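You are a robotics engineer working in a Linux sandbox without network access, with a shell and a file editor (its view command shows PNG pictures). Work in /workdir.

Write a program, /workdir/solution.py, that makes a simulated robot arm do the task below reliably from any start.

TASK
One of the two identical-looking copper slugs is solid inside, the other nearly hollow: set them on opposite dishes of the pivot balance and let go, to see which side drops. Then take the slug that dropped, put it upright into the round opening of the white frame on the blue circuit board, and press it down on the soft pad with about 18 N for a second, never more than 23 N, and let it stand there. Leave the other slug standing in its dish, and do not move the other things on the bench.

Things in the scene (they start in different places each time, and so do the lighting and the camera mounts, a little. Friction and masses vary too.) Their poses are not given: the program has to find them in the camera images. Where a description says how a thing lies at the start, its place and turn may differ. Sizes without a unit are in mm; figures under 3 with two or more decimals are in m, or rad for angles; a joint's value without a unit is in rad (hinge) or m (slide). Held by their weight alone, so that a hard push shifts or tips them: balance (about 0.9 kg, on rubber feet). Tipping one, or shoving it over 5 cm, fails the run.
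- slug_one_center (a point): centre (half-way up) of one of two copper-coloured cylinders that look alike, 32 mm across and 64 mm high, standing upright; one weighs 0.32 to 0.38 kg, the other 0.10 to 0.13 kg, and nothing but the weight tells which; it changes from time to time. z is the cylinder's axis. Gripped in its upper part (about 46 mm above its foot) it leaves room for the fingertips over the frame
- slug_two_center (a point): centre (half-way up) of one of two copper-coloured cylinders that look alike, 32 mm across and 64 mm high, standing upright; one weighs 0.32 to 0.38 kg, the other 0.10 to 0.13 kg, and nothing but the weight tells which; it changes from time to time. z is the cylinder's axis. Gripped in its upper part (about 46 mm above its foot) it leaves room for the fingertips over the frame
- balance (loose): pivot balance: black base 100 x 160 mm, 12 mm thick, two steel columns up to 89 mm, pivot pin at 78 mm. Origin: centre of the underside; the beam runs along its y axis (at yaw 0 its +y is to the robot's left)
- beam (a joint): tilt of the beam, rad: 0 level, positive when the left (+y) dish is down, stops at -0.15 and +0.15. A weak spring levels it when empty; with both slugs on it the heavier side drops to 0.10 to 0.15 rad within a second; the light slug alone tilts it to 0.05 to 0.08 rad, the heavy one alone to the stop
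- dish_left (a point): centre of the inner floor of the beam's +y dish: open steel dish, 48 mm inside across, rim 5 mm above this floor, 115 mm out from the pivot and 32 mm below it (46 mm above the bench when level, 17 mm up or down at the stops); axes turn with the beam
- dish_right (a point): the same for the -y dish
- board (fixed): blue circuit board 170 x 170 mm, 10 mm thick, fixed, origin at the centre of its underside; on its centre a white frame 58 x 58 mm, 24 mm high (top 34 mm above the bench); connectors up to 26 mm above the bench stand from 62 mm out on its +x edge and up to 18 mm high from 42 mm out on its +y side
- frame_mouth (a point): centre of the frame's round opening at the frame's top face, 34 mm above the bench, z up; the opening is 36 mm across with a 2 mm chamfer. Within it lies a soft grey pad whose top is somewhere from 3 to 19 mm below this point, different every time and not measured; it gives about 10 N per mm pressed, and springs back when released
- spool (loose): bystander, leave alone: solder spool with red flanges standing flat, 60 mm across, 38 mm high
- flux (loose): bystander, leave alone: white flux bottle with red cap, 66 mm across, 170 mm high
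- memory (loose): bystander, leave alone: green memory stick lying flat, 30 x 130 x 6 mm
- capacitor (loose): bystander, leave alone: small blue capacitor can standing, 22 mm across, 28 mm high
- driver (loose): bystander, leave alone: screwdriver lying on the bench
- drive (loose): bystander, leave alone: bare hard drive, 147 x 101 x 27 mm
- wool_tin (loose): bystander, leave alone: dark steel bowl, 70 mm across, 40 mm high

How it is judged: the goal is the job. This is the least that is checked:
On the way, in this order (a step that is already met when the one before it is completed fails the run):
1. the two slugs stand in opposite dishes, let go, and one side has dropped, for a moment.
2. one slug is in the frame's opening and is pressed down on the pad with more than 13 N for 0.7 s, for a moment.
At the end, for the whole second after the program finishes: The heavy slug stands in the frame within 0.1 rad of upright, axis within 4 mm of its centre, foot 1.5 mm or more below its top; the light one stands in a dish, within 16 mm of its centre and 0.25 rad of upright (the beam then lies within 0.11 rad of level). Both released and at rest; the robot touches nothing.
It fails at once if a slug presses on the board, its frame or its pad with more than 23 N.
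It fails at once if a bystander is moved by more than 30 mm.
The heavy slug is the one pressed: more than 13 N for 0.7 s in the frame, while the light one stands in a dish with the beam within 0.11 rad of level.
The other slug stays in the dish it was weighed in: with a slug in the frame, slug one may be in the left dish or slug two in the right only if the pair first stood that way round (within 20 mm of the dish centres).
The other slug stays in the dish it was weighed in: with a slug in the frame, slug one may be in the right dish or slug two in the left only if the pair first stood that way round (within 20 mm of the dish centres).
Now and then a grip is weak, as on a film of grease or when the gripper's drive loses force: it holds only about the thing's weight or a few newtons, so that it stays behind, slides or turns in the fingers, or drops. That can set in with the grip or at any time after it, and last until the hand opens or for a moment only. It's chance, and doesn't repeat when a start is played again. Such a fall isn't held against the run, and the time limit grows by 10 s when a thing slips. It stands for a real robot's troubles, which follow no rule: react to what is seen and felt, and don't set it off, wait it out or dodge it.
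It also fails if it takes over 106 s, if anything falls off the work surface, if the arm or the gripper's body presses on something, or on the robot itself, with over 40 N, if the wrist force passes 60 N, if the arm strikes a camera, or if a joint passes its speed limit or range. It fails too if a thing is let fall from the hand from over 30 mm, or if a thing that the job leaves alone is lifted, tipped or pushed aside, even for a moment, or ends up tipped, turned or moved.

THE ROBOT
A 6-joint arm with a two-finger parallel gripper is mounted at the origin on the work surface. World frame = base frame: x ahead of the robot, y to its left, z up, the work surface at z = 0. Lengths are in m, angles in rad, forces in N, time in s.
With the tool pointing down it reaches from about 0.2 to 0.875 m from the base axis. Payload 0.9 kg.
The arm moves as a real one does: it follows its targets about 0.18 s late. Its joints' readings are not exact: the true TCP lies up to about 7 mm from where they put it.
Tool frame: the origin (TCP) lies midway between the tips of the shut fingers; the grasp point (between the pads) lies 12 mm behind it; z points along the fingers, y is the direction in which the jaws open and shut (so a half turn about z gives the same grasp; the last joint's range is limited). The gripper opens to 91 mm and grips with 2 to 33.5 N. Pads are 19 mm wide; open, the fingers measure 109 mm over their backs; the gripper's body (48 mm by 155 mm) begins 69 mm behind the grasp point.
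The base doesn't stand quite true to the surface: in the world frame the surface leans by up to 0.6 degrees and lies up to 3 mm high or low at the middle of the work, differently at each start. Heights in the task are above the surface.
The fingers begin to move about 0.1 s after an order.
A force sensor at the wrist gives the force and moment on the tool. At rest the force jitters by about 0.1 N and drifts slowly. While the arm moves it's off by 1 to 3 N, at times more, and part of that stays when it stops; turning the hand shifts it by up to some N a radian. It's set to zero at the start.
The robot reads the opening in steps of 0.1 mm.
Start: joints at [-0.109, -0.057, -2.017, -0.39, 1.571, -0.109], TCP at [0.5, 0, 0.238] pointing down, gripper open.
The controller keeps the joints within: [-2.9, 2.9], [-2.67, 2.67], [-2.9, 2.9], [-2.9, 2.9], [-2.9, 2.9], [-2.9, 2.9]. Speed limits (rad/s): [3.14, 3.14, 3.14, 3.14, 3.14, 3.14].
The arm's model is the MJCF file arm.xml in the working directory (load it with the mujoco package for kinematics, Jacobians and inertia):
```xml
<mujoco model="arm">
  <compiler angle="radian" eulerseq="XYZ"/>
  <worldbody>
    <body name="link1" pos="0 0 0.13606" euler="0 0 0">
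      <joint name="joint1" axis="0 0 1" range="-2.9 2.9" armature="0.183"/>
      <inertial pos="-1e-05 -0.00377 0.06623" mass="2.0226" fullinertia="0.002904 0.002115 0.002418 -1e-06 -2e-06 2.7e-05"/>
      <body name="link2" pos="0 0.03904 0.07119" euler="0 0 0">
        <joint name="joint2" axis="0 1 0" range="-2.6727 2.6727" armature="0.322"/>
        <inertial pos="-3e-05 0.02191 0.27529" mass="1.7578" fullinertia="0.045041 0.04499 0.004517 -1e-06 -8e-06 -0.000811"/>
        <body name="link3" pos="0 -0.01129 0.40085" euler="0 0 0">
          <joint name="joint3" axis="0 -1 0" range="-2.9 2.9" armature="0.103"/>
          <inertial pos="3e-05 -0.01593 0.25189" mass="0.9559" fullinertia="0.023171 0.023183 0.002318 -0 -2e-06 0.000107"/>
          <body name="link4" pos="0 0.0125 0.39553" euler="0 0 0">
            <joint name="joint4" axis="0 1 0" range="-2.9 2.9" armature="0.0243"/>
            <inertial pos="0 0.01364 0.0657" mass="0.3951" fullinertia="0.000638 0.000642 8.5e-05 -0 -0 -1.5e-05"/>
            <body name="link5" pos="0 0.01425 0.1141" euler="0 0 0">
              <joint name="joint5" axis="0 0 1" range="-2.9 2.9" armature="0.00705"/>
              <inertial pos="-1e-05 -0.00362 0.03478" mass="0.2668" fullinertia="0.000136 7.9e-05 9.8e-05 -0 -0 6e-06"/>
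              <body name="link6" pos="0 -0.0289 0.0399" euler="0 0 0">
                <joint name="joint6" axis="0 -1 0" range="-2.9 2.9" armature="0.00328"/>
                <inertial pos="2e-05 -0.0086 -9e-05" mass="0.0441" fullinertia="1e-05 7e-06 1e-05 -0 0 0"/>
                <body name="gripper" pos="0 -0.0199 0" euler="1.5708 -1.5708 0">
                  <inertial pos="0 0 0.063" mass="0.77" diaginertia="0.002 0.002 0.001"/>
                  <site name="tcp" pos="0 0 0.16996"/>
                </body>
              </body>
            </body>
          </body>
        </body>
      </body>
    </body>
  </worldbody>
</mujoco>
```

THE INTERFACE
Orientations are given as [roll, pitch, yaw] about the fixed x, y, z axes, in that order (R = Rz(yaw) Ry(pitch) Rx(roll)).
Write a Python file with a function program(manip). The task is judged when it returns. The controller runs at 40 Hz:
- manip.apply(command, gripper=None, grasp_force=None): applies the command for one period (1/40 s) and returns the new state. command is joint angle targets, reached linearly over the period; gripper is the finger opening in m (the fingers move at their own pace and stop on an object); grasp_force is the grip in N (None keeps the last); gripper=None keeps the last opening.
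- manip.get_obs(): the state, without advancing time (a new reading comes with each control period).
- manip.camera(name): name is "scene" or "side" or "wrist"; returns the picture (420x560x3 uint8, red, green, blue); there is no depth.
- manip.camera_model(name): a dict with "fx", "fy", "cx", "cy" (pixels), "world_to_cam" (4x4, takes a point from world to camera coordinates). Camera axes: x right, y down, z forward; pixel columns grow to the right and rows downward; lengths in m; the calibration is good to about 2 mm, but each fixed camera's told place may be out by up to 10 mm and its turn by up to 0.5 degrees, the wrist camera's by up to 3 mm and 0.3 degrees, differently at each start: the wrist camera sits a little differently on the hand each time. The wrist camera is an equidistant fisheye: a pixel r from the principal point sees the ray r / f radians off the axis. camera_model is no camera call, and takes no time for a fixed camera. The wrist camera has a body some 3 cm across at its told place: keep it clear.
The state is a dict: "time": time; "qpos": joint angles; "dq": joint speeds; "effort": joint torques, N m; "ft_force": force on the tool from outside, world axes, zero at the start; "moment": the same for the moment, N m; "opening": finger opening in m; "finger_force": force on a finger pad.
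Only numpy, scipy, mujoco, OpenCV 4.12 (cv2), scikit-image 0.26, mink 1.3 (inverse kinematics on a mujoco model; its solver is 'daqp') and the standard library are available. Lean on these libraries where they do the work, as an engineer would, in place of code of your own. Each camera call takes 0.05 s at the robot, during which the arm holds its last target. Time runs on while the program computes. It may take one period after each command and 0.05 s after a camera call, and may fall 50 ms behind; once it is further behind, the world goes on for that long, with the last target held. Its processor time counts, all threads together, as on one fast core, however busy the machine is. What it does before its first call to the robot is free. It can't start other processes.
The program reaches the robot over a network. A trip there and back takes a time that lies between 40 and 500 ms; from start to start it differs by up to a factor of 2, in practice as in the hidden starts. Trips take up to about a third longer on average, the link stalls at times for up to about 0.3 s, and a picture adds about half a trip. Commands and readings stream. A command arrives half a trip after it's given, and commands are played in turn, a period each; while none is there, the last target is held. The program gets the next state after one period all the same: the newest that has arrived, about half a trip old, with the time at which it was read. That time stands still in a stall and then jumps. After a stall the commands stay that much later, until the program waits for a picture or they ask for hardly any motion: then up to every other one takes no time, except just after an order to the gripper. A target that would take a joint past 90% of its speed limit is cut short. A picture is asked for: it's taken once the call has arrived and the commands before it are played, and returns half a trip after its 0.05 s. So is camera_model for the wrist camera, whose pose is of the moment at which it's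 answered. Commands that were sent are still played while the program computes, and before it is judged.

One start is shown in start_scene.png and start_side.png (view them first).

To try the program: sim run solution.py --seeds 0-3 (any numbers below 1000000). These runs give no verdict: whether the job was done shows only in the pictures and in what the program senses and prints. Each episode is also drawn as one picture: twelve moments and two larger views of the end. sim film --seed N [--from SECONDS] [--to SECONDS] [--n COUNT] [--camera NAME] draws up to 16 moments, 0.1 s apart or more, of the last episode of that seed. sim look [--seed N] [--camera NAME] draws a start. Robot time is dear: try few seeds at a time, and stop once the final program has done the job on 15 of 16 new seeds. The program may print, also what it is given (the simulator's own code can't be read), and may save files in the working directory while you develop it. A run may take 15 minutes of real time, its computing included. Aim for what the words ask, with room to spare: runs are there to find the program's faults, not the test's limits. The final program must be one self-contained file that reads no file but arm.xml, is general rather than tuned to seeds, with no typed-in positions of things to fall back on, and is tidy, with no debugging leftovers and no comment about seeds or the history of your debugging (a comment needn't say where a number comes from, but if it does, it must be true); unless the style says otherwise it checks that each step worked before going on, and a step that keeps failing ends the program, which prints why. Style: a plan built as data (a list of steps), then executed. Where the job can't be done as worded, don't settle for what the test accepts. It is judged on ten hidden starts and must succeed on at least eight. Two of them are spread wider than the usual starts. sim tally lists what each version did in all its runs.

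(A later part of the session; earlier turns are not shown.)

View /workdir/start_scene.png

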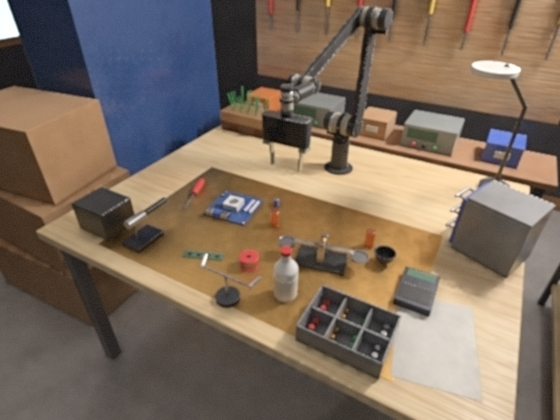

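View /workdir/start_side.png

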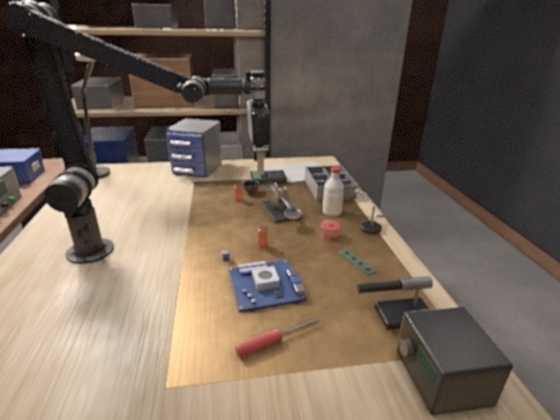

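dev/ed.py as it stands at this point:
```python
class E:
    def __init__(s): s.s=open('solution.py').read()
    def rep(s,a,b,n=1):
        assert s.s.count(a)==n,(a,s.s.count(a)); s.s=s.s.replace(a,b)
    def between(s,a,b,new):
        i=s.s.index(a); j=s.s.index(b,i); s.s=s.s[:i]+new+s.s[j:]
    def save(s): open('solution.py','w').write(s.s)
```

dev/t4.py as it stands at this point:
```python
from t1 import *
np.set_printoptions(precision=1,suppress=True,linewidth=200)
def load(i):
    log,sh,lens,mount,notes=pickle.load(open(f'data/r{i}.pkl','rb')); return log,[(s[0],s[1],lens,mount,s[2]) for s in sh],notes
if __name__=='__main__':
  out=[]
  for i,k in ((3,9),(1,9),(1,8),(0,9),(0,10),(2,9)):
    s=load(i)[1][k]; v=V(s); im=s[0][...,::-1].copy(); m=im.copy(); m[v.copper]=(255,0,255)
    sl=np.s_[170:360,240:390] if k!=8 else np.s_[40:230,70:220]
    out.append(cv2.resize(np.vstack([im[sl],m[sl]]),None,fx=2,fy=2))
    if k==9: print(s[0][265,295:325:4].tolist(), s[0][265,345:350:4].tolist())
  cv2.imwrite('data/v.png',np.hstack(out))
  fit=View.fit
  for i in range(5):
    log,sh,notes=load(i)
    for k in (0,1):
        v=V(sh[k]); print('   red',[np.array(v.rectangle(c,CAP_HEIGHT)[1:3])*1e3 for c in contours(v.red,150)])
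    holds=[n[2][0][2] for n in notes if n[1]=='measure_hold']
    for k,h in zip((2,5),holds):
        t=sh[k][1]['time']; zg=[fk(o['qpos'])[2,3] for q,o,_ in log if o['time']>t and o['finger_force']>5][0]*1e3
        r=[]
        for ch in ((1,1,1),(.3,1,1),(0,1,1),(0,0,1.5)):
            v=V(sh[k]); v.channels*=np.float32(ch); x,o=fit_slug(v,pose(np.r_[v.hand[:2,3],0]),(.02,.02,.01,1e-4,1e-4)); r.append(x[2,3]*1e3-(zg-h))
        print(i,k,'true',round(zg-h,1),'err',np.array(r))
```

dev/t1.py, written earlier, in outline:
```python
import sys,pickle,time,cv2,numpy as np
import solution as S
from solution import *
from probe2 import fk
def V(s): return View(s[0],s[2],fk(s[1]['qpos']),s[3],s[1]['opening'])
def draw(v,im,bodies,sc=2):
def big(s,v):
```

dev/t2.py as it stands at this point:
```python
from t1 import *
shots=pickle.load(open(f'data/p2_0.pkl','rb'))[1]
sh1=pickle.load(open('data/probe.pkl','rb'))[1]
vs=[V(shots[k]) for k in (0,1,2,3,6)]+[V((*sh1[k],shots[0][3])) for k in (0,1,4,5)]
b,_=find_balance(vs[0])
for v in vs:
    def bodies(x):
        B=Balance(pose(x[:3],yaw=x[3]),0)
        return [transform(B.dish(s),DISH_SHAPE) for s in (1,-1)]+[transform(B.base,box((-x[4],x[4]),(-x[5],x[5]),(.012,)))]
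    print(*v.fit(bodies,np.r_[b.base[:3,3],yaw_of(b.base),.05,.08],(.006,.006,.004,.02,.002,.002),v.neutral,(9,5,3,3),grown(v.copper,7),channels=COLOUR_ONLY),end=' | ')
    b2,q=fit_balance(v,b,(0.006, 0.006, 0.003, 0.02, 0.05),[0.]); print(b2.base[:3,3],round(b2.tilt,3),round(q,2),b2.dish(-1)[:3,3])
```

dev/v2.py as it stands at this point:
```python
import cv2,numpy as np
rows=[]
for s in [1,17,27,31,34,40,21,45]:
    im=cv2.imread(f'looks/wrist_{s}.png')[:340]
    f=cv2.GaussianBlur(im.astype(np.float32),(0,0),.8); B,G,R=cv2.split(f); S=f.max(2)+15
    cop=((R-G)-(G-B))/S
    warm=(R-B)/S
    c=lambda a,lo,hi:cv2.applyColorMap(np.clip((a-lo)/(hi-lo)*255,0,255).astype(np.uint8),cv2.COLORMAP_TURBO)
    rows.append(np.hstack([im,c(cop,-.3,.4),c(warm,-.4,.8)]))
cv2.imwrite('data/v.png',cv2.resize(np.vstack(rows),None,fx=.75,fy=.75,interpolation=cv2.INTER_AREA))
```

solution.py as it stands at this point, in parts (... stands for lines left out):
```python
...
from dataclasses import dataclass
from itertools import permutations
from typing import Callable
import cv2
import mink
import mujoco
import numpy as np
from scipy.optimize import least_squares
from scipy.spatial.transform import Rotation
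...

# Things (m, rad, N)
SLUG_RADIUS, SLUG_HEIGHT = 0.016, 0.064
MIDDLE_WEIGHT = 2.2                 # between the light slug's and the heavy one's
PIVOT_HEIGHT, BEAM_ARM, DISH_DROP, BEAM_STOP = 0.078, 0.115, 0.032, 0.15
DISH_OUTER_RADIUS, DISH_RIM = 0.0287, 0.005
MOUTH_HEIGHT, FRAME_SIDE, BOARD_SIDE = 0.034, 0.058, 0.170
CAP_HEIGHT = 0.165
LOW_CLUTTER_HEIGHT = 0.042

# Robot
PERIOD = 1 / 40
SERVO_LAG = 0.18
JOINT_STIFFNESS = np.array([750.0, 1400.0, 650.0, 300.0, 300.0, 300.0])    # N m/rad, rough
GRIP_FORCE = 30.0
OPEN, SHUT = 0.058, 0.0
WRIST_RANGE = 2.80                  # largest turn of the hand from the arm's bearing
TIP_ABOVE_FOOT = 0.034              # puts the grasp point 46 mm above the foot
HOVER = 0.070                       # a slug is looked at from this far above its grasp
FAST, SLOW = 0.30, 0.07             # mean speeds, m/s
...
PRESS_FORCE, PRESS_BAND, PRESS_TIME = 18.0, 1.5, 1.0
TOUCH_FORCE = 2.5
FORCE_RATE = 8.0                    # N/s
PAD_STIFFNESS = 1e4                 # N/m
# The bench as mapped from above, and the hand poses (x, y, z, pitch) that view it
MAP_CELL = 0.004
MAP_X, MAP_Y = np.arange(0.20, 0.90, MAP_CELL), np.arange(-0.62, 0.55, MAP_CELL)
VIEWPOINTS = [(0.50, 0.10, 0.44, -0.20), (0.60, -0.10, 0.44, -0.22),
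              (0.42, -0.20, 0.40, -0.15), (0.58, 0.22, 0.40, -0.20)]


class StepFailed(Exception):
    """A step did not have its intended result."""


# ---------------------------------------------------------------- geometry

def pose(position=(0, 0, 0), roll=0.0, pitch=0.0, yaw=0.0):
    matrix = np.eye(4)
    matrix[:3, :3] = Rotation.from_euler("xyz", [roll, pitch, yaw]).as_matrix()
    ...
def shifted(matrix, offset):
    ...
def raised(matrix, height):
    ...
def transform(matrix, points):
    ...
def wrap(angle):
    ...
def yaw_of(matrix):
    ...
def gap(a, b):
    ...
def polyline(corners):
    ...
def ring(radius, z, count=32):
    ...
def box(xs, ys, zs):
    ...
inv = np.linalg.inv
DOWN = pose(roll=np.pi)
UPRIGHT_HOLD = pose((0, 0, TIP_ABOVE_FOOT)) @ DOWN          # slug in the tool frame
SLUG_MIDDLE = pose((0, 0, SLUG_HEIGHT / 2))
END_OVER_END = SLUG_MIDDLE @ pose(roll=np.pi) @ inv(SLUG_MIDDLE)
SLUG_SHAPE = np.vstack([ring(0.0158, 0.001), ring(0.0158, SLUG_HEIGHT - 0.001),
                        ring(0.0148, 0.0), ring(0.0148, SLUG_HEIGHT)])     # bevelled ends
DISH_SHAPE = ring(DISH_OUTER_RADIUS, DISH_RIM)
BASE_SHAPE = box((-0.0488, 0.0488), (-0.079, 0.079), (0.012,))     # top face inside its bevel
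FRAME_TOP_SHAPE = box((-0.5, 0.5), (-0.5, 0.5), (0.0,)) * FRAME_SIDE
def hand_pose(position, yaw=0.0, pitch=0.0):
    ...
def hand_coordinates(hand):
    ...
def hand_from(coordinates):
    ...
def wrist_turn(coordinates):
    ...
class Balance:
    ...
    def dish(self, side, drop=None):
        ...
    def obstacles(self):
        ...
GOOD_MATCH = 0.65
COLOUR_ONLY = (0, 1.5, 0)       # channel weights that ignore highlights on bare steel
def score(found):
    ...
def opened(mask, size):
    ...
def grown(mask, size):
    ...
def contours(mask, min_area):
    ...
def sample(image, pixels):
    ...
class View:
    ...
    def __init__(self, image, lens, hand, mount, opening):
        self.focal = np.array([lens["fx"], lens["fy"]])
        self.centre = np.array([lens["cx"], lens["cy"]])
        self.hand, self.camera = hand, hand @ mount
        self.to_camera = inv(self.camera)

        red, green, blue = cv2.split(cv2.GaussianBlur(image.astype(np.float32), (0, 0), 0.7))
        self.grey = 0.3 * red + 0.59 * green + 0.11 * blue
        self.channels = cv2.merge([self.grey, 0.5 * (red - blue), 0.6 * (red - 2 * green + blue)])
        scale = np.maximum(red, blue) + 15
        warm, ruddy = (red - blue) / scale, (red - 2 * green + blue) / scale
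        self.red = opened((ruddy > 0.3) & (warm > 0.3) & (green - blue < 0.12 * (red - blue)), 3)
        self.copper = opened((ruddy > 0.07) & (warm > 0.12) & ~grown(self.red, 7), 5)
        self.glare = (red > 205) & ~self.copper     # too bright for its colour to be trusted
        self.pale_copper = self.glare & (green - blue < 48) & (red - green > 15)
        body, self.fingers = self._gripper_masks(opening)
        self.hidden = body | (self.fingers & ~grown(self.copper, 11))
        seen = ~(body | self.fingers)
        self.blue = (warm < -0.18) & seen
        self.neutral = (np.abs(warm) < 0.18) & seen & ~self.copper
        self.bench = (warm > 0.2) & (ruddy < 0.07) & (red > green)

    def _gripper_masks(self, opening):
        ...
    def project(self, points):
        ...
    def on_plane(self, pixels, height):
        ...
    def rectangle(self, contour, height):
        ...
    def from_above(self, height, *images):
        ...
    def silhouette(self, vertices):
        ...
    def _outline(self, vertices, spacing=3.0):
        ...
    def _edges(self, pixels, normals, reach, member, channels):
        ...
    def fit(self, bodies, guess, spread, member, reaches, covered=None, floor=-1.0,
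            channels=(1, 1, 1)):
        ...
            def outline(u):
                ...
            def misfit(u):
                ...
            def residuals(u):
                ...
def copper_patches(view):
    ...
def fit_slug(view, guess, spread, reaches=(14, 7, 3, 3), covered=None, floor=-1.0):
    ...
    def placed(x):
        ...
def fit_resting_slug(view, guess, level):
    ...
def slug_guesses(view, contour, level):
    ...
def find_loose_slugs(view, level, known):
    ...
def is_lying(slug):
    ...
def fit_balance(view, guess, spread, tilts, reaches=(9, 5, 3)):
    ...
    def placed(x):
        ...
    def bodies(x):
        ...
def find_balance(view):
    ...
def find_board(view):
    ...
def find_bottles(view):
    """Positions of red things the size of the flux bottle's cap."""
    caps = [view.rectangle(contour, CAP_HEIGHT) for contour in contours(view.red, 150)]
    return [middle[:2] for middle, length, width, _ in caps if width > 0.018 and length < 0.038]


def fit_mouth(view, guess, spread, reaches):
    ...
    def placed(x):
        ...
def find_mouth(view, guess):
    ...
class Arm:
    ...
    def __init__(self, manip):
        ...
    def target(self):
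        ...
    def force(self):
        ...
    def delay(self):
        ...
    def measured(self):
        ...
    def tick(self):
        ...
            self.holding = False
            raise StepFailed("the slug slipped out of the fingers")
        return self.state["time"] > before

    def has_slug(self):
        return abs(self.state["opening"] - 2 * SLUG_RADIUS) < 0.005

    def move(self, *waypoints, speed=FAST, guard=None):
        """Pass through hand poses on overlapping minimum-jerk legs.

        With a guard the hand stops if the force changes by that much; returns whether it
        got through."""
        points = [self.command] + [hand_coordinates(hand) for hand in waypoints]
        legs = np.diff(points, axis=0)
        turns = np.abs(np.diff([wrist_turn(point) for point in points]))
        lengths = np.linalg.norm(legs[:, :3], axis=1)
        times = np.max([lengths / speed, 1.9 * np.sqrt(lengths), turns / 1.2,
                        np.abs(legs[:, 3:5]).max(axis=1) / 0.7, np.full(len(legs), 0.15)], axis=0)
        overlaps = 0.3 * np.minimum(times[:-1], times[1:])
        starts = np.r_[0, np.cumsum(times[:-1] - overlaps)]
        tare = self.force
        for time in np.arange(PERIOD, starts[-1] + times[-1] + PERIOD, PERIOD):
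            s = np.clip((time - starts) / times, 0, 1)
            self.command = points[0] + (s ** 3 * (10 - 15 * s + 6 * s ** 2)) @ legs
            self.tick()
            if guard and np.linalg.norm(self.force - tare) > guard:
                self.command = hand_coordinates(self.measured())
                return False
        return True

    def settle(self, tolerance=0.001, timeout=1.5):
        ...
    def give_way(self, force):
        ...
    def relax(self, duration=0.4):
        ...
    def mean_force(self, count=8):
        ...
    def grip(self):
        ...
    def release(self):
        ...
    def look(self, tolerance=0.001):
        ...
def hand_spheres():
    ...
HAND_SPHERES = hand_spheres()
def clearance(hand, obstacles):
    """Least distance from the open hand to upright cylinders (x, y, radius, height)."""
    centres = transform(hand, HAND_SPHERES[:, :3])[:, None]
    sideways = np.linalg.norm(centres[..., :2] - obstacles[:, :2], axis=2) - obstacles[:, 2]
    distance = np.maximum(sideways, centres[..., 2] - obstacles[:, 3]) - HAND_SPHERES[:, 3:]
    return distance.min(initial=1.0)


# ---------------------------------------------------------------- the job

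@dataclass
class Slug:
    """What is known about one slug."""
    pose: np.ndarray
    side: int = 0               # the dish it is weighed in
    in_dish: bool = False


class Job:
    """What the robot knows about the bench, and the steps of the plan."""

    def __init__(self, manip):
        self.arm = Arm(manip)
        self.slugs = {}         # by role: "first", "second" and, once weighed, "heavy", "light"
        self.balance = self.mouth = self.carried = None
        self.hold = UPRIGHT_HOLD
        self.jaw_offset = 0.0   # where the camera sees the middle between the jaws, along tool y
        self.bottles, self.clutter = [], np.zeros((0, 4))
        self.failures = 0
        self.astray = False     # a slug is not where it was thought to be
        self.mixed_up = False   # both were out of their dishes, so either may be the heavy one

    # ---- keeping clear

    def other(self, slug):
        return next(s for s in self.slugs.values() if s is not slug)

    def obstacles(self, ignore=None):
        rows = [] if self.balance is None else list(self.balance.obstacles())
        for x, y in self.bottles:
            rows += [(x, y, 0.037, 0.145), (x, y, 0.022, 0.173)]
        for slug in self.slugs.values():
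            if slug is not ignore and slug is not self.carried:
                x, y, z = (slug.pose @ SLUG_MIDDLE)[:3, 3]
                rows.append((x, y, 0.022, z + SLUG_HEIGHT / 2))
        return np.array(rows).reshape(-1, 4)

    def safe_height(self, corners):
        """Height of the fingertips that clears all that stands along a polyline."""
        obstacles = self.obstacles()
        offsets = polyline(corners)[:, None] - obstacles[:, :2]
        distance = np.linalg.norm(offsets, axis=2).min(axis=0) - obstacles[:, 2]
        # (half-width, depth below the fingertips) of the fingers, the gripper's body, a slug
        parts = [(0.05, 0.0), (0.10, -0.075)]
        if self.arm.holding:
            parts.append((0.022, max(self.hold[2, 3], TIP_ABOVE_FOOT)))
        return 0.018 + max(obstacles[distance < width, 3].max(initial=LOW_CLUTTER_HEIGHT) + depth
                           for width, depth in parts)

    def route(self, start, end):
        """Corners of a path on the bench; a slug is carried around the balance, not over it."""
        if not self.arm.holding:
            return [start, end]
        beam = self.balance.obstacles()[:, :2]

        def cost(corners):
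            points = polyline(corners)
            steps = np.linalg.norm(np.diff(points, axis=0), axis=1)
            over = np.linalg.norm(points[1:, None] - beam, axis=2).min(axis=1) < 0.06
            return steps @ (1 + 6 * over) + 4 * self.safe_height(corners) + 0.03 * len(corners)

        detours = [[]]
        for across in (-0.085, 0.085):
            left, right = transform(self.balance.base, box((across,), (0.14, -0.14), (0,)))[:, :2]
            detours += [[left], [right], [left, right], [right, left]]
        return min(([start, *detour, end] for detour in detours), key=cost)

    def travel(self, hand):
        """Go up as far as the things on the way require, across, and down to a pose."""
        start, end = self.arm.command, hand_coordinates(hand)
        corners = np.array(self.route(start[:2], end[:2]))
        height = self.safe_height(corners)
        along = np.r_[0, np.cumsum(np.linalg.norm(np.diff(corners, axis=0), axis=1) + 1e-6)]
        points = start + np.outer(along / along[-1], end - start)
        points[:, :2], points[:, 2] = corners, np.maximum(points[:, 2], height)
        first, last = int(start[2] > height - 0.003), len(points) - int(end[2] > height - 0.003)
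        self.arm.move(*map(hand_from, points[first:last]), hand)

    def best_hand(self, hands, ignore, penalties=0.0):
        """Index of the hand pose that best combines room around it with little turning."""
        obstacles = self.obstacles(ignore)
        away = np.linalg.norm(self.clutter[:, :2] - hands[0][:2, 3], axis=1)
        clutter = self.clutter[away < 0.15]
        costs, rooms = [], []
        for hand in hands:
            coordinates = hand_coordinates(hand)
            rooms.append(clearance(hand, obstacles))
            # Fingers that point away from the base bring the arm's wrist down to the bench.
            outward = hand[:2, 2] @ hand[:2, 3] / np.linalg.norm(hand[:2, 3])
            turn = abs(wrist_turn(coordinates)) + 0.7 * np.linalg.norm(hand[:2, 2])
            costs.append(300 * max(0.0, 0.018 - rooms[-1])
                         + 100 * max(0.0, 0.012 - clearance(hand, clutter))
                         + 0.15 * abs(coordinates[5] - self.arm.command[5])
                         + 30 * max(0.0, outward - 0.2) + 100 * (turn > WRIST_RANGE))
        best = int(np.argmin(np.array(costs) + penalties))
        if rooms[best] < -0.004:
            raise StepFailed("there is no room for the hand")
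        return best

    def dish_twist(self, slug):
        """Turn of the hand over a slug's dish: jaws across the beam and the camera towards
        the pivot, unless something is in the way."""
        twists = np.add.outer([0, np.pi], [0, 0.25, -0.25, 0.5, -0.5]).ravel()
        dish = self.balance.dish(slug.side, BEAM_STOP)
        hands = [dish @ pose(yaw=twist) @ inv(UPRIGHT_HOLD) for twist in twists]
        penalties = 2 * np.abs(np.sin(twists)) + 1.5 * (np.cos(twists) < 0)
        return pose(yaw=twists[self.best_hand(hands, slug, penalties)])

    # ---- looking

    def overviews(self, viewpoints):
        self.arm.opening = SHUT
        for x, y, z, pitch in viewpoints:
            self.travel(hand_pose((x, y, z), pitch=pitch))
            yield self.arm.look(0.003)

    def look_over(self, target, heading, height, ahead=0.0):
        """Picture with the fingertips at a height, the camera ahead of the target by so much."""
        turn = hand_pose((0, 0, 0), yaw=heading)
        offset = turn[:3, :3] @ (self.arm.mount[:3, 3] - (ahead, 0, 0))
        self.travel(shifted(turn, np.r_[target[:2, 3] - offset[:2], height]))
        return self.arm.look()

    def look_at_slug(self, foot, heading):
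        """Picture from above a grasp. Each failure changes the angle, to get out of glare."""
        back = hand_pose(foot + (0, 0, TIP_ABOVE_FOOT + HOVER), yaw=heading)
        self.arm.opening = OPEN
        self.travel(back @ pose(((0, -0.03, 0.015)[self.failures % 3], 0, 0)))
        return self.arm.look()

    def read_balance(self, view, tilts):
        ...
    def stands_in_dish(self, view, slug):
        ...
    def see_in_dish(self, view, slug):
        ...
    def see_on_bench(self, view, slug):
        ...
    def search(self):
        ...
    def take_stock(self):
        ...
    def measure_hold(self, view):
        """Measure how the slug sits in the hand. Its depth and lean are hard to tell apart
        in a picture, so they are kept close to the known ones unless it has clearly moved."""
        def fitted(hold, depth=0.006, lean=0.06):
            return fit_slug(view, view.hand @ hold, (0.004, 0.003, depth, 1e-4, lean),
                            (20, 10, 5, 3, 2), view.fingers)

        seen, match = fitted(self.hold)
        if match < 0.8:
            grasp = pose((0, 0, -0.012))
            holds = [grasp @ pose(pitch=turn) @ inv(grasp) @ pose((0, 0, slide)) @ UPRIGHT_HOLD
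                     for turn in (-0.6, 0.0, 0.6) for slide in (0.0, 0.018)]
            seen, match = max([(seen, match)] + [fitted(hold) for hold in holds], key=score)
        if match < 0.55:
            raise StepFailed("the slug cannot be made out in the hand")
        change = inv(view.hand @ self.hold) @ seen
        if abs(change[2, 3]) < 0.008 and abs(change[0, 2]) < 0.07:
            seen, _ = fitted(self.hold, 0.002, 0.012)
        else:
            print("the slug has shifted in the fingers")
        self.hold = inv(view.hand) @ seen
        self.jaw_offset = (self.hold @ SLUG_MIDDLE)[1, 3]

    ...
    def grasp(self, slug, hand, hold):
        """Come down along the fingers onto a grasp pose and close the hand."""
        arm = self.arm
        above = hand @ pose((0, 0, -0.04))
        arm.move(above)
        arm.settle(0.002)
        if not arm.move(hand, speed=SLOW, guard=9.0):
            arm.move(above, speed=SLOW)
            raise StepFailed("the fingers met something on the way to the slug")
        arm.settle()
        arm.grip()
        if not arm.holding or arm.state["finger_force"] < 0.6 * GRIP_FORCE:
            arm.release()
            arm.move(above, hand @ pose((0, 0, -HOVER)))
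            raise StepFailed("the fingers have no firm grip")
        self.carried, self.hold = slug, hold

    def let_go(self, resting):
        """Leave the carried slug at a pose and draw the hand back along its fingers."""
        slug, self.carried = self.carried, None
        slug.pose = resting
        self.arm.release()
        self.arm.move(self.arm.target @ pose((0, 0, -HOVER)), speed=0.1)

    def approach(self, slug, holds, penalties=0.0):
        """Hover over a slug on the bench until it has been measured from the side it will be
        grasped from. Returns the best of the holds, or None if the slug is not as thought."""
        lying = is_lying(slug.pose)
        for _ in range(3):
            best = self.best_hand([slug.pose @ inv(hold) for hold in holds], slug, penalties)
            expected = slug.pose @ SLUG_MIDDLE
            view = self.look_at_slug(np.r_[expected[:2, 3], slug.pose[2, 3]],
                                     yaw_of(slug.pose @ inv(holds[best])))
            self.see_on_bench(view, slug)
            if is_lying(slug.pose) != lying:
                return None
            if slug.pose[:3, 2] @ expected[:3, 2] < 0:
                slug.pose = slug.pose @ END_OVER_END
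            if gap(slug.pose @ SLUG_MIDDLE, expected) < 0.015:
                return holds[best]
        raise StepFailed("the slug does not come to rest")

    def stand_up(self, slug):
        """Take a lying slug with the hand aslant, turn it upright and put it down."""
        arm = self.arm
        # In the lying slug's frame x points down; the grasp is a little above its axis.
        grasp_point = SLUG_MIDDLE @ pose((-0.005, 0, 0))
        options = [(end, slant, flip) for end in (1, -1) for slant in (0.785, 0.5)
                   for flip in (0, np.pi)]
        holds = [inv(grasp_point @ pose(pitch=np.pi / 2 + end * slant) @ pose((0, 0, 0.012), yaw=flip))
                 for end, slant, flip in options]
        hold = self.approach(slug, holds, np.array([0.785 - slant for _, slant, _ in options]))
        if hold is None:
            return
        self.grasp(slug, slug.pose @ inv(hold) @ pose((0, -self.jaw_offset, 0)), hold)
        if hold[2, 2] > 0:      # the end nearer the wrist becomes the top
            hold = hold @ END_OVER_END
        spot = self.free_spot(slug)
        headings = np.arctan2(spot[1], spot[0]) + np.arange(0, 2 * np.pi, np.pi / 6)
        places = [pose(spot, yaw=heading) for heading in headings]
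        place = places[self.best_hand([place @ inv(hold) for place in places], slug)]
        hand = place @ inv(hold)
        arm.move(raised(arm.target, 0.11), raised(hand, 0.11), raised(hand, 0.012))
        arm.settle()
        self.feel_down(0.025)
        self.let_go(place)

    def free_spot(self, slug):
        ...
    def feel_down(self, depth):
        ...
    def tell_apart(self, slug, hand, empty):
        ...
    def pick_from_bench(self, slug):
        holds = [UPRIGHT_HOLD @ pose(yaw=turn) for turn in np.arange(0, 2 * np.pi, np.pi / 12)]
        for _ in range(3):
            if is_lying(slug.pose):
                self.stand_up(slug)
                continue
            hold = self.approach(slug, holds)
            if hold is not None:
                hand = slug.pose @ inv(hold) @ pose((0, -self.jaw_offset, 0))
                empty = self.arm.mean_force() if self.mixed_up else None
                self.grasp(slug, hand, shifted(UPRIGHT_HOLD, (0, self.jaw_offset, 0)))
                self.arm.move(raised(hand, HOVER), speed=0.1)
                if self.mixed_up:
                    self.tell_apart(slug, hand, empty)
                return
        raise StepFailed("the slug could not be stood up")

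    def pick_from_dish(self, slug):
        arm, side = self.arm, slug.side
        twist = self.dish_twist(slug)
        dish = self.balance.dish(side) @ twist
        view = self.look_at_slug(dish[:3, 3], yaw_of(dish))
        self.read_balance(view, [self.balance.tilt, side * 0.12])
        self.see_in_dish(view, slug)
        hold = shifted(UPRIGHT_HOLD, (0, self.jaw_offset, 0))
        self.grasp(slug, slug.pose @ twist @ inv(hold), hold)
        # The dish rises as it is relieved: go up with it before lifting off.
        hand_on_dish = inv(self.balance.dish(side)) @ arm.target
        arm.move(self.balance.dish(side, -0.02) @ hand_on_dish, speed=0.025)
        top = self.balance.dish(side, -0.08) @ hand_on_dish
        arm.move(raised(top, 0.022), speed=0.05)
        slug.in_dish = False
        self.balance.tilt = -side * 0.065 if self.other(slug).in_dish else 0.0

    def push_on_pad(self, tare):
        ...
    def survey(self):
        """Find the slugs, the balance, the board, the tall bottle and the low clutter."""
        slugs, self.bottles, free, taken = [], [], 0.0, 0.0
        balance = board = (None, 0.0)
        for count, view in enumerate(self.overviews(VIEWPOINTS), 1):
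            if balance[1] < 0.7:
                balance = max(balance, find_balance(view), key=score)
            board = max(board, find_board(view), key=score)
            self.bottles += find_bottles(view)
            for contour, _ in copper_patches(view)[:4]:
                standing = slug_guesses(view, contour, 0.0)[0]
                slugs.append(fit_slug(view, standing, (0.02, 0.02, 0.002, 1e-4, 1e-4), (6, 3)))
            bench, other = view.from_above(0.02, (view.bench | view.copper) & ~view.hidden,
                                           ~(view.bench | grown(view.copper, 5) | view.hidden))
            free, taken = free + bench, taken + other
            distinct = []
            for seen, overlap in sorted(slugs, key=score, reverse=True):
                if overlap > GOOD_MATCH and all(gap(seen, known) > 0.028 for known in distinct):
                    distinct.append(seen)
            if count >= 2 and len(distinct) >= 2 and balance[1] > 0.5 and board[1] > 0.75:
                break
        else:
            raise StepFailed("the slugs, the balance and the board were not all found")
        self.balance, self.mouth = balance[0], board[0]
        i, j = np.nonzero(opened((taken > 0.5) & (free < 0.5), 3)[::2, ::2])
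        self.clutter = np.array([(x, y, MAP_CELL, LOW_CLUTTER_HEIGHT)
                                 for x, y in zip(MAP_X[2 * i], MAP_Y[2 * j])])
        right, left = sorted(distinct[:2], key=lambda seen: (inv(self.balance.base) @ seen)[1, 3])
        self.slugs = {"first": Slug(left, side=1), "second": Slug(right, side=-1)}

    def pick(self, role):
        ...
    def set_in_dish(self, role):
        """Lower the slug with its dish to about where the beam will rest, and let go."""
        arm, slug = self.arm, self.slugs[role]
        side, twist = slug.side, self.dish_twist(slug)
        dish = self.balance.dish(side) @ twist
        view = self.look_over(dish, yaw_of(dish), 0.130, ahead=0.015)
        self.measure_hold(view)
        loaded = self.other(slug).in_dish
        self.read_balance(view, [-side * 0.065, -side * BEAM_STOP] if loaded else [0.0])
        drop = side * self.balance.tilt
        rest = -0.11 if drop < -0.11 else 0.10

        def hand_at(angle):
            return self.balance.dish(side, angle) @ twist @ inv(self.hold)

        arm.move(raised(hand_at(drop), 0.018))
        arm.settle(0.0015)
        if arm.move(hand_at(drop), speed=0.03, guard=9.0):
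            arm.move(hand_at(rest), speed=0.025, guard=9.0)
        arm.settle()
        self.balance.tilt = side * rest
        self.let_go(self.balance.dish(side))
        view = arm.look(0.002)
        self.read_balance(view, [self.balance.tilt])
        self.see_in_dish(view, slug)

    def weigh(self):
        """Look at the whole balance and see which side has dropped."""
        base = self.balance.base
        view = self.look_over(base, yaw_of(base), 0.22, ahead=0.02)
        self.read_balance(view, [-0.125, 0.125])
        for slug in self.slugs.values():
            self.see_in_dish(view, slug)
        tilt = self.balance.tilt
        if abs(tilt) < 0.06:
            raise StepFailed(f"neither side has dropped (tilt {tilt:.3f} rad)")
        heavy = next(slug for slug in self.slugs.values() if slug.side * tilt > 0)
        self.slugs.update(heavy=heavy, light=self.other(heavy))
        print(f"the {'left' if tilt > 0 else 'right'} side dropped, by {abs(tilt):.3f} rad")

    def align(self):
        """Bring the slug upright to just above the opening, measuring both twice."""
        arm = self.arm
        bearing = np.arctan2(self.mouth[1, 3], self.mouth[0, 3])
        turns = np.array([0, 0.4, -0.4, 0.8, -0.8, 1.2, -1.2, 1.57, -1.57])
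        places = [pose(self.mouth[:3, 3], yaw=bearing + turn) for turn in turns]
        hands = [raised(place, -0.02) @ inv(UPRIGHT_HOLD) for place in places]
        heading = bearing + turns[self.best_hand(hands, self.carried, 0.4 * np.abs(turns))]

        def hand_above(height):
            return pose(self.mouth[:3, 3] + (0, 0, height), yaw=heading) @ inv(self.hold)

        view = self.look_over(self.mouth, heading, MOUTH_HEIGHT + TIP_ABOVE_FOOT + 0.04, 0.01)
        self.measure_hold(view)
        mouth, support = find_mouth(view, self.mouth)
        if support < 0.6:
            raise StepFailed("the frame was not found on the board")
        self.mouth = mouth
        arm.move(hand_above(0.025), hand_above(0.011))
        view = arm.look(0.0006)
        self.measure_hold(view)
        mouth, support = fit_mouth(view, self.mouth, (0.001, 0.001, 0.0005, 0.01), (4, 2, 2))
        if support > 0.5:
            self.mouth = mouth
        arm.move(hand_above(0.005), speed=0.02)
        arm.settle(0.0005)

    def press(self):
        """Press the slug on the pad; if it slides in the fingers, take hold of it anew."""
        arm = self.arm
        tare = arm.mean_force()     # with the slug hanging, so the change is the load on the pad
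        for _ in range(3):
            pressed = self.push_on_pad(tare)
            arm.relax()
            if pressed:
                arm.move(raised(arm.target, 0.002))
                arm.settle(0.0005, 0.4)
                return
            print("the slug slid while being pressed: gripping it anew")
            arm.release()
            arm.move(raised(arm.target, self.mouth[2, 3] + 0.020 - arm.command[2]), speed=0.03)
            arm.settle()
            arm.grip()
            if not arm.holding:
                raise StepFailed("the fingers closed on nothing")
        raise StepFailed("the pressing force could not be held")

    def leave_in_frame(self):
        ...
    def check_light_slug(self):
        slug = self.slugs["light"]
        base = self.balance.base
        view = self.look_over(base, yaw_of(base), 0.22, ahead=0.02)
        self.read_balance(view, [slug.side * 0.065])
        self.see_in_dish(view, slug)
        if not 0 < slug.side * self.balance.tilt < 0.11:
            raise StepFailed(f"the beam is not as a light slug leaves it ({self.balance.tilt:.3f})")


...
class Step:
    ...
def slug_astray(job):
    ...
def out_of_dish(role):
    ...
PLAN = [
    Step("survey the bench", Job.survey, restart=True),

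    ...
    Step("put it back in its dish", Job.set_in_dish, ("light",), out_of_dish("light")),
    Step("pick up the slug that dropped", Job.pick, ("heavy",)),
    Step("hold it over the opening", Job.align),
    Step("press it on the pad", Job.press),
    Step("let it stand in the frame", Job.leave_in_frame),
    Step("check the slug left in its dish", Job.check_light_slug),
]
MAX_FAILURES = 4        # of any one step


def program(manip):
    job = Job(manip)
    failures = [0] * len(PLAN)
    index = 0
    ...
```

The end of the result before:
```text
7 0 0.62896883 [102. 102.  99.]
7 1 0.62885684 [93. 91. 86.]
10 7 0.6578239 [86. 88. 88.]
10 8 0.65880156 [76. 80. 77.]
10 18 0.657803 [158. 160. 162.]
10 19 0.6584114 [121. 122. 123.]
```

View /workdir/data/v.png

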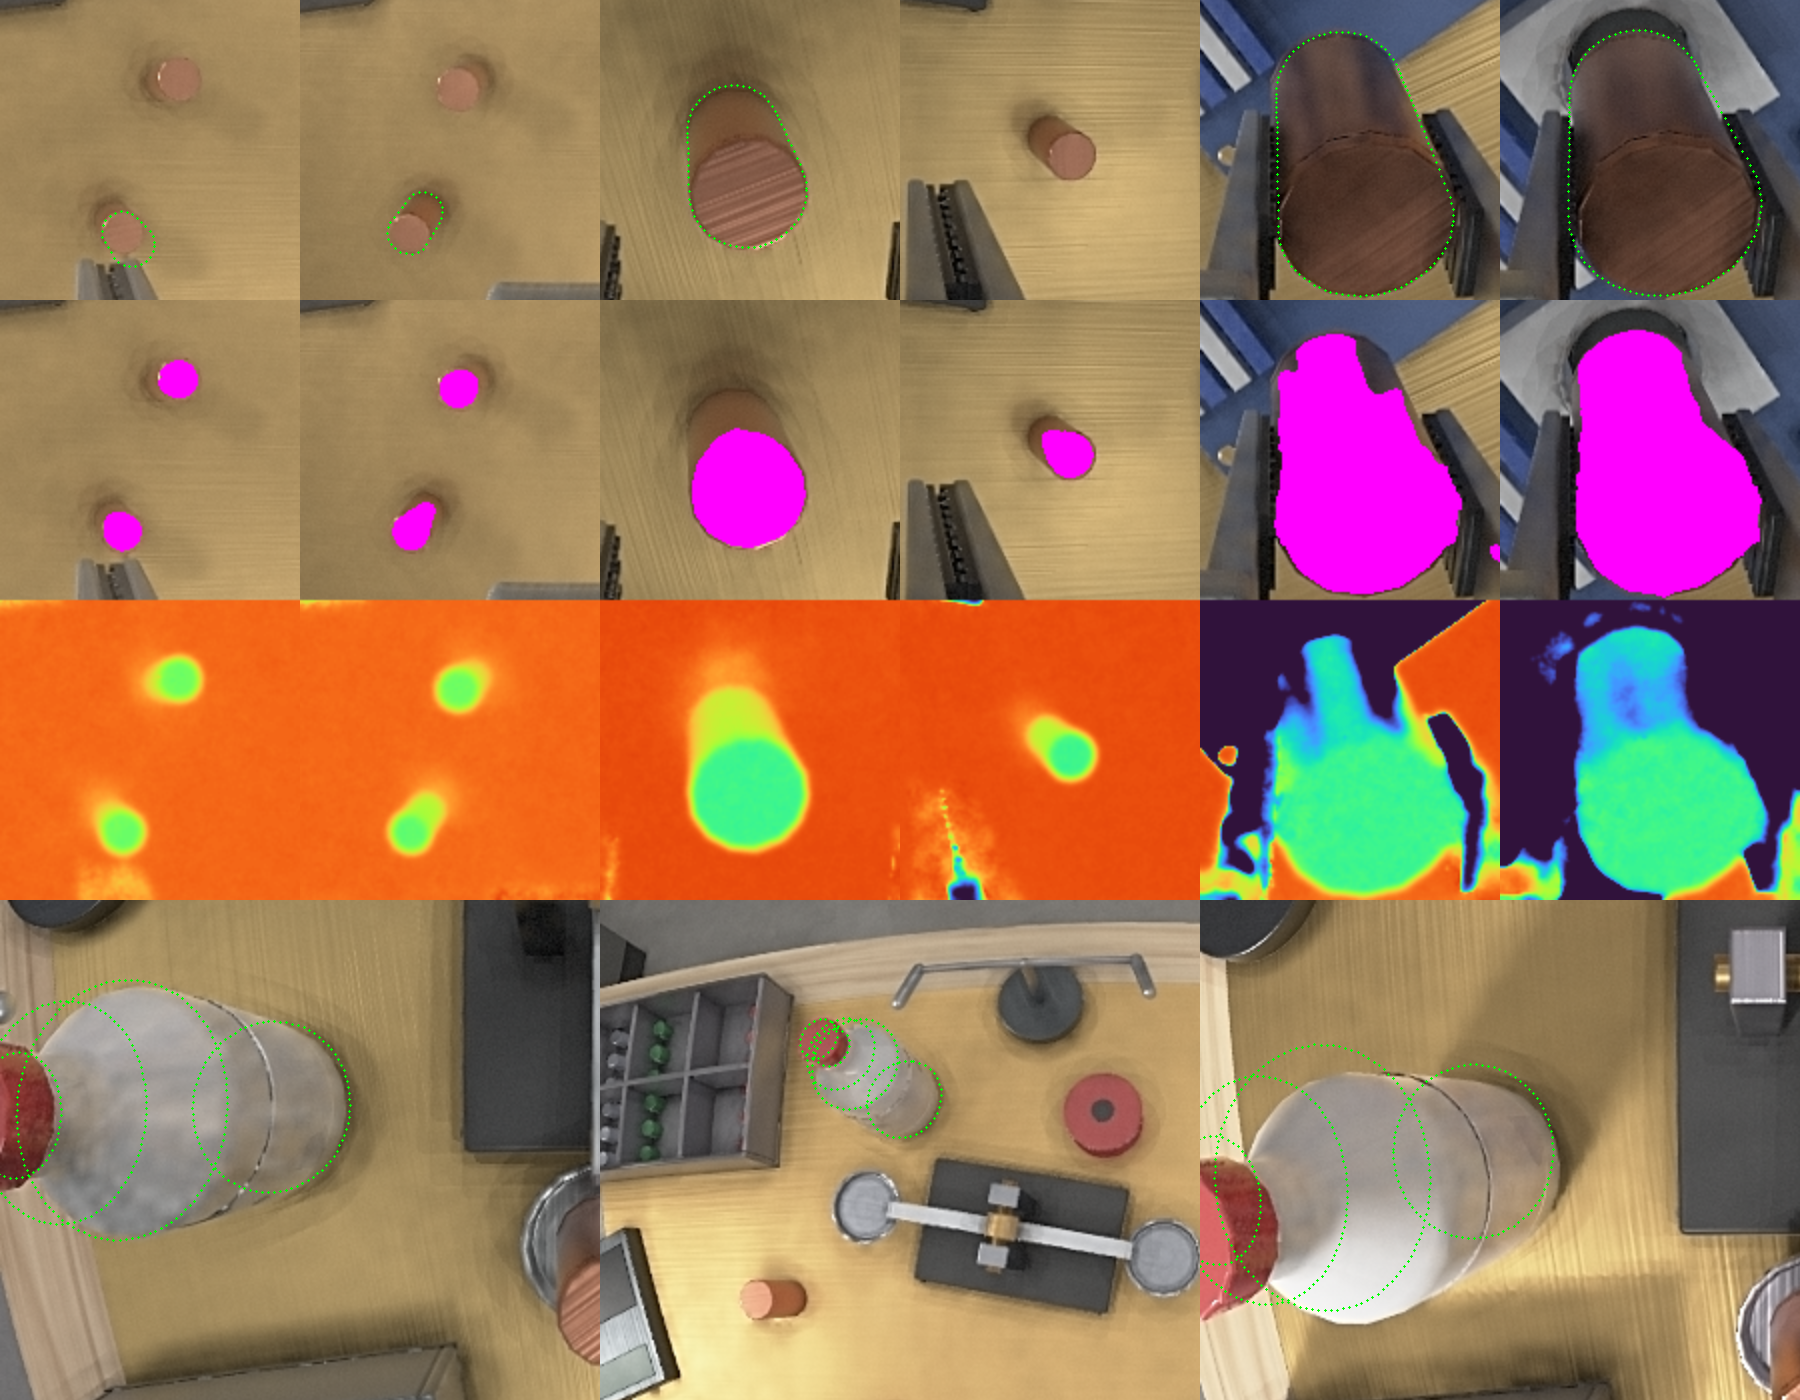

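```bash
cd /workdir; python - <<'EOF'
import sys; sys.path.insert(0,'dev')
from ed import E
e=E()
e.between("        self.red = opened(","        self.glare =",'''        hue = (green - blue) / np.maximum(red - blue, 10)      # 0 red, 1 yellow
        self.red = opened((ruddy > 0.3) & (warm > 0.3) & (hue < 0.12), 3)
        not_red = ~grown(self.red, 7)
        copper = opened((ruddy > 0.07) & (warm > 0.12) & not_red, 5)
        # A slug's side mirrors the mat, and is then only a little redder than the mat.
        vivid = warm > 0.40
        mat_hue = np.median(hue[::4, ::4][vivid[::4, ::4]]) if vivid.mean() > 0.02 else 0.0
        sides = vivid & (hue < mat_hue - 0.10) & grown(copper, 61) & not_red
        self.copper = opened(copper | sides, 5)
''')
e.rep("self.bench = (warm > 0.2) & (ruddy < 0.07) & (red > green)","self.bench = (warm > 0.2) & (red > green) & not_red & ~self.copper")
e.rep("(view.bench | view.copper) & ~view.hidden,","(view.bench | view.copper) & ~view.hidden,")
e.rep('''    caps = [view.rectangle(contour, CAP_HEIGHT) for contour in contours(view.red, 150)]
''','''    caps = [view.rectangle(contour, CAP_HEIGHT) for contour in contours(view.red, 150)
            if contour.min() > 0]
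''')
e.rep("rows += [(x, y, 0.037, 0.145), (x, y, 0.022, 0.173)]","rows += [(x, y, radius, height) for radius, height in BOTTLE_PROFILE]")
e.rep("CAP_HEIGHT = 0.165\n","CAP_HEIGHT = 0.165\nBOTTLE_PROFILE = [(0.035, 0.118), (0.027, 0.138), (0.017, 0.172)]       # (radius, up to height)\n")
e.rep("if abs(change[2, 3]) < 0.008 and abs(change[0, 2]) < 0.07:","if abs(change[2, 3]) < 0.012 and abs(change[0, 2]) < 0.1:")
e.between("    def best_hand(","    # ---- looking",'''    def best_hand(self, options, obstacles, penalties=0.0):
        """Index of the option that best combines room around the hand with little turning.
        An option is a list of the poses that the hand would take."""
        away = np.linalg.norm(self.clutter[:, :2] - options[0][0][:2, 3], axis=1)
        clutter = self.clutter[away < 0.15]
        costs, rooms = [], []
        for hands in options:
            hand, coordinates = hands[0], hand_coordinates(hands[0])
            rooms.append(min(clearance(each, obstacles) for each in hands))
            # Fingers that point away from the base bring the arm's wrist down to the bench.
            outward = hand[:2, 2] @ hand[:2, 3] / np.linalg.norm(hand[:2, 3])
            turn = abs(wrist_turn(coordinates)) + 0.7 * np.linalg.norm(hand[:2, 2])
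            costs.append(300 * max(0.0, 0.015 - rooms[-1])
                         + 100 * max(0.0, 0.012 - clearance(hand, clutter))
                         + 0.15 * abs(coordinates[5] - self.arm.command[5])
                         + 30 * max(0.0, outward - 0.2) + 100 * (turn > WRIST_RANGE))
        best = int(np.argmin(np.array(costs) + penalties))
        if rooms[best] < -0.004:
            raise StepFailed("there is no room for the hand")
        return best

    def dish_twist(self, slug):
        """Turn of the hand over a slug's dish: jaws across the beam and the camera towards
        the pivot, unless something is in the way."""
        twists = np.add.outer([0, np.pi], np.linspace(-1, 1, 11)).ravel()
        lowered = Balance(self.balance.base, slug.side * BEAM_STOP)
        dishes = [lowered.dish(slug.side) @ pose(yaw=twist) for twist in twists]
        options = [[dish @ inv(UPRIGHT_HOLD), self.viewpoint(dish, yaw_of(dish), *DISH_VIEW)]
                   for dish in dishes]
        penalties = 2 * np.abs(np.sin(twists)) + 1.5 * (np.cos(twists) < 0)
        return pose(yaw=twists[self.best_hand(options, self.obstacles(slug, lowered), penalties)])

''')
e.rep('''    def obstacles(self, ignore=None):
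        rows = [] if self.balance is None else list(self.balance.obstacles())
''','''    def obstacles(self, ignore=None, balance=None):
        """The tall things, as upright cylinders (x, y, radius, height)."""
        balance = balance or self.balance
        rows = list(balance.obstacles()) if balance else []
''')
e.between("    def look_over(","    def look_at_slug(",'''    def viewpoint(self, target, heading, height, ahead):
        """Hand pose at a height that has the camera ahead of the target by so much."""
        turn = hand_pose((0, 0, 0), yaw=heading)
        offset = turn[:3, :3] @ (self.arm.mount[:3, 3] - (ahead, 0, 0))
        return shifted(turn, np.r_[target[:2, 3] - offset[:2], height])

    def look_over(self, target, heading, height, ahead):
        self.travel(self.viewpoint(target, heading, height, ahead))
        return self.arm.look()

''')
e.rep("self.look_over(dish, yaw_of(dish), 0.130, ahead=0.015)","self.look_over(dish, yaw_of(dish), *DISH_VIEW)")
e.rep("self.look_over(base, yaw_of(base), 0.22, ahead=0.02)","self.look_over(base, yaw_of(base), *BALANCE_VIEW)",2)
e.rep("self.look_over(self.mouth, heading, MOUTH_HEIGHT + TIP_ABOVE_FOOT + 0.04, 0.01)","self.look_over(self.mouth, heading, *FRAME_VIEW)")
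e.rep("\n\nclass StepFailed","\n# Close views: height of the fingertips, and how far the camera is ahead of the thing\nDISH_VIEW, BALANCE_VIEW, FRAME_VIEW = (0.130, 0.015), (0.220, 0.020), (0.108, 0.010)\n\n\nclass StepFailed")
e.rep("best = self.best_hand([slug.pose @ inv(hold) for hold in holds], slug, penalties)","options = [[slug.pose @ inv(hold)] for hold in holds]\n            best = self.best_hand(options, self.obstacles(slug), penalties)")
e.rep("places[self.best_hand([place @ inv(hold) for place in places], slug)]","places[self.best_hand([[place @ inv(hold)] for place in places], self.obstacles())]")
e.rep('''        hands = [raised(place, -0.02) @ inv(UPRIGHT_HOLD) for place in places]
        heading = bearing + turns[self.best_hand(hands, self.carried, 0.4 * np.abs(turns))]
''','''        options = [[place @ inv(UPRIGHT_HOLD), self.viewpoint(place, yaw_of(place), *FRAME_VIEW)]
                   for place in places]
        heading = bearing + turns[self.best_hand(options, self.obstacles(), 0.4 * np.abs(turns))]
''')
e.rep("            if count >= 2 and len(distinct) >= 2 and balance[1] > 0.5 and board[1] > 0.75:\n                break\n        else:\n","            complete = len(distinct) >= 2 and balance[1] > 0.5 and board[1] > 0.75\n            if complete and self.bottles and count >= 2:\n                break\n        if not complete:\n")
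# react to a weak grip
e.rep('''    def move(self, *waypoints, speed=FAST, guard=None):
        """Pass through hand poses on overlapping minimum-jerk legs.

        With a guard the hand stops if the force changes by that much; returns whether it
        got through."""''','''    def grip_is_firm(self):
        return self.has_slug() and self.state["finger_force"] > 0.5 * GRIP_FORCE

    def move(self, *waypoints, speed=FAST, guard=np.inf, firmly=False):
        """Pass through hand poses on overlapping minimum-jerk legs.

        The hand stops if the force changes by more than guard or, going firmly, if the grip
        weakens. Returns whether it got through."""''')
e.rep("            if guard and np.linalg.norm(self.force - tare) > guard:\n","            if np.linalg.norm(self.force - tare) > guard or (firmly and not self.grip_is_firm()):\n")
e.rep('''        if not arm.holding or arm.state["finger_force"] < 0.6 * GRIP_FORCE:
''','''        if not arm.holding:
''')
e.rep("the fingers have no firm grip","the fingers closed on nothing")
e.rep("    def let_go(",'''    def lift(self, *legs):
        """Raise the slug just grasped along (hand pose, speed) legs. If the grip is felt
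        to weaken, set it back down."""
        arm, start = self.arm, self.arm.target
        for hand, speed in legs:
            if not arm.move(hand, speed=speed, firmly=True):
                arm.move(start, speed=SLOW, guard=7.0)
                arm.settle()
                self.let_go(self.carried.pose)
                raise StepFailed("the grip went weak")

    def let_go(''')
e.rep("                self.arm.move(raised(hand, HOVER), speed=0.1)\n","                self.lift((raised(hand, HOVER), 0.1))\n")
e.rep('''        arm.move(self.balance.dish(side, -0.02) @ hand_on_dish, speed=0.025)
        top = self.balance.dish(side, -0.08) @ hand_on_dish
        arm.move(raised(top, 0.022), speed=0.05)
''','''        self.lift((self.balance.dish(side, -0.02) @ hand_on_dish, 0.025),
                  (raised(self.balance.dish(side, -0.08) @ hand_on_dish, 0.022), 0.05))
''')
e.rep('''        arm.move(raised(arm.target, 0.11), raised(hand, 0.11), raised(hand, 0.012))
''','''        self.lift((raised(arm.target, 0.11), 0.15))
        arm.move(raised(hand, 0.11), raised(hand, 0.012))
''')
e.rep("MAX_FAILURES = 4 ","MAX_FAILURES = 5 ")
e.save()
EOF
cat > dev/t8.py <<'EOF'
from t4 import *
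import glob
np.set_printoptions(precision=2,suppress=True,linewidth=220)
n=len(glob.glob('data/r*.pkl'))
for i in range(int(sys.argv[1]) if len(sys.argv)>1 else 0,n):
    log,sh,notes=load(i); r=[]
    for k in (0,1):
        v=V(sh[k]); r.append([round(float(fit_slug(v,slug_guesses(v,c,0)[0],(0.02, 0.02, 0.002, 1e-4, 1e-4),(6,3))[1]),2) for c,_ in copper_patches(v)[:4]]); r.append(len(find_bottles(v)))
    h=[];d=[]
    for k,s in enumerate(sh[2:]):
        v=V(s)
        if s[1]['opening']>.05 and v.hand[2,3]<.11:
            h.append(round(float(max([o for _,o in find_loose_slugs(v,0,[]) if gap(_,v.hand)<.04],default=0)),2))
        elif s[1]['opening']>.05:
          for b,q in s[4]:
            if len(b[0])>100:
                b=b[0];foot,top=b[64:96].mean(0),b[96:].mean(0); z=(top-foot)/.064; T=pose(foot+(.002,.002,0)); T[:3,:3]=Rotation.align_vectors([z],[[0,0,1]])[0].as_matrix()
                d.append(round(float(fit_slug(v,T,(0.006, 0.006, 0.002, 0.01, 0.01))[1]),2))
    print(i,r,'hover',h,'dish',d)
EOF
python dev/t8.py
cat > dev/t9.py <<'EOF'
from t1 import *
lens=dict(fx=385.07,fy=385.07,cx=280.53,cy=211.16); X=pickle.load(open('data/p2_0.pkl','rb'))[1][0][3]
out=[]
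for s in range(48):
    im=cv2.imread(f'looks/wrist_{s}.png'); v=View(im[...,::-1],lens,hand_pose((.5,0,.238)),X,.091)
    f=find_loose_slugs(v,0,[]); print(s,[(round(float(o),2),'L'*int(is_lying(p))) for p,o in f],len(copper_patches(v)),end=' | ')
EOF
python dev/t9.py
```

```text
0 [[0.23, 0.89, 0.93, 0.35], 0, [0.97, 0.94], 1] hover [0.96, 0.96] dish [0.92, 0.96, 0.94, 0.92, 0.92, 0.91, 0.96]
1 [[0.93, 0.78], 0, [0.98, 0.94], 1] hover [0.97, 0.95] dish [0.97, 0.96, 0.96, 0.96, 0.94, 0.94, 0.93, 0.93]
2 [[0.96, 0.94], 0, [0.97, 0.97], 1] hover [0.96, 0.96] dish [0.97, 0.96, 0.98, 0.97, 0.98, 0.94, 0.97]
3 [[0.91, 0.89], 0, [0.96, 0.96], 1] hover [0.96, 0.96] dish [0.95, 0.94, 0.96, 0.94, 0.94, 0.94, 0.93, 0.96]
4 [[0.96, 0.81], 0, [0.96], 1] hover [0.96, 0.96] dish [0.96, 0.91, 0.94, 0.95, 0.96, 0.93, 0.92]
5 [[0.93, 0.78], 0, [0.98, 0.94], 1] hover [0.97, 0.96] dish [0.96, 0.96, 0.97, 0.96, 0.96, 0.96, 0.93, 0.0, 0.0, 0.0, 0.0]
6 [[0.93, 0.78], 0, [0.98, 0.94], 1] hover [0.97, 0.96] dish [0.97, 0.96, 0.96, 0.96, 0.95]
7 [[0.83, 0.8], 0, [0.93, 0.84], 0] hover [] dish []
8 [[0.95, 0.98], 0, [0.97, 0.93], 1] hover [0.97, 0.96] dish []
9 [[0.96, 0.65], 0, [0.97, 0.89], 1] hover [0.96, 0.95] dish [0.95, 0.94, 0.94, 0.95, 0.95, 0.94, 0.95]
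10 [[0.54, 0.56], 0, [0.67, 0.55], 1] hover [0.93, 0.93, 0.93] dish [0.9, 0.82, 0.9, 0.81, 0.91, 0.9, 0.9]
11 [[0.94, 0.96], 0, [0.97, 0.94], 1] hover [0.97, 0.97] dish [0.98, 0.96, 0.98, 0.98, 0.97, 0.96, 0.96, 0.98]
12 [[0.94, 0.94], 0, [0.98, 0.98], 1] hover [0.97, 0.98] dish [0.95, 0.96, 0.95, 0.95, 0.95, 0.93, 0.95]
0 [(0.97, ''), (0.94, '')] 2 | 1 [(0.95, ''), (0.9, '')] 2 | 2 [(0.95, ''), (0.94, '')] 2 | 3 [(0.97, ''), (0.96, '')] 2 | 4 [(0.98, ''), (0.87, '')] 2 | 5 [(0.94, '')] 2 | 6 [(0.96, ''), (0.94, '')] 2 | 7 [(0.93, ''), (0.89, '')] 2 | 8 [(0.95, ''), (0.95, '')] 2 | 9 [(0.93, ''), (0.9, '')] 2 | 10 [(0.97, ''), (0.96, '')] 2 | 11 [(0.97, ''), (0.97, '')] 2 | 12 [(0.96, ''), (0.95, '')] 2 | 13 [(0.98, 'L'), (0.96, '')] 2 | 14 [(0.92, ''), (0.92, '')] 2 | 15 [(0.95, ''), (0.92, '')] 2 | 16 [(0.99, ''), (0.87, 'L')] 2 | 17 [(0.92, ''), (0.87, '')] 2 | 18 [(0.94, ''), (0.73, '')] 2 | 19 [(0.95, ''), (0.91, '')] 2 | 20 [(0.98, ''), (0.97, '')] 2 | 21 [(0.98, ''), (0.92, '')] 2 | 22 [(0.96, 'L'), (0.95, '')] 2 | 23 [(0.99, ''), (0.99, '')] 2 | 24 [(0.98, ''), (0.93, '')] 2 | 25 [(0.97, ''), (0.95, '')] 2 | 26 [(0.99, ''), (0.98, '')] 2 | 27 [(0.93, ''), (0.89, '')] 2 | 28 [(0.96, ''), (0.95, '')] 2 | 29 [(0.97, ''), (0.91, '')] 2 | 30 [(0.91, ''), (0.82, '')] 2 | 31 [(0.94, ''), (0.92, '')] 2 | 32 [(0.98, ''), (0.96, '')] 2 | 33 [(0.95, ''), (0.95, '')] 2 | 34 [(0.94, ''), (0.9, '')] 2 | 35 [(0.96, ''), (0.9, 'L')] 2 | 36 [(0.94, ''), (0.9, '')] 2 | 37 [(0.94, ''), (0.94, '')] 2 | 38 [(0.94, ''), (0.88, '')] 2 | 39 [(0.95, ''), (0.92, '')] 2 | 40 [(0.95, ''), (0.95, '')] 2 | 41 [(0.95, ''), (0.91, '')] 2 | 42 [(0.95, ''), (0.95, '')] 2 | 43 [(0.94, ''), (0.91, '')] 3 | 44 [(0.95, ''), (0.94, '')] 2 | 45 [(0.97, ''), (0.95, '')] 2 | 46 [(0.96, ''), (0.77, '')] 2 | 47 [(0.94, ''), (0.93, '')] 2 |
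```

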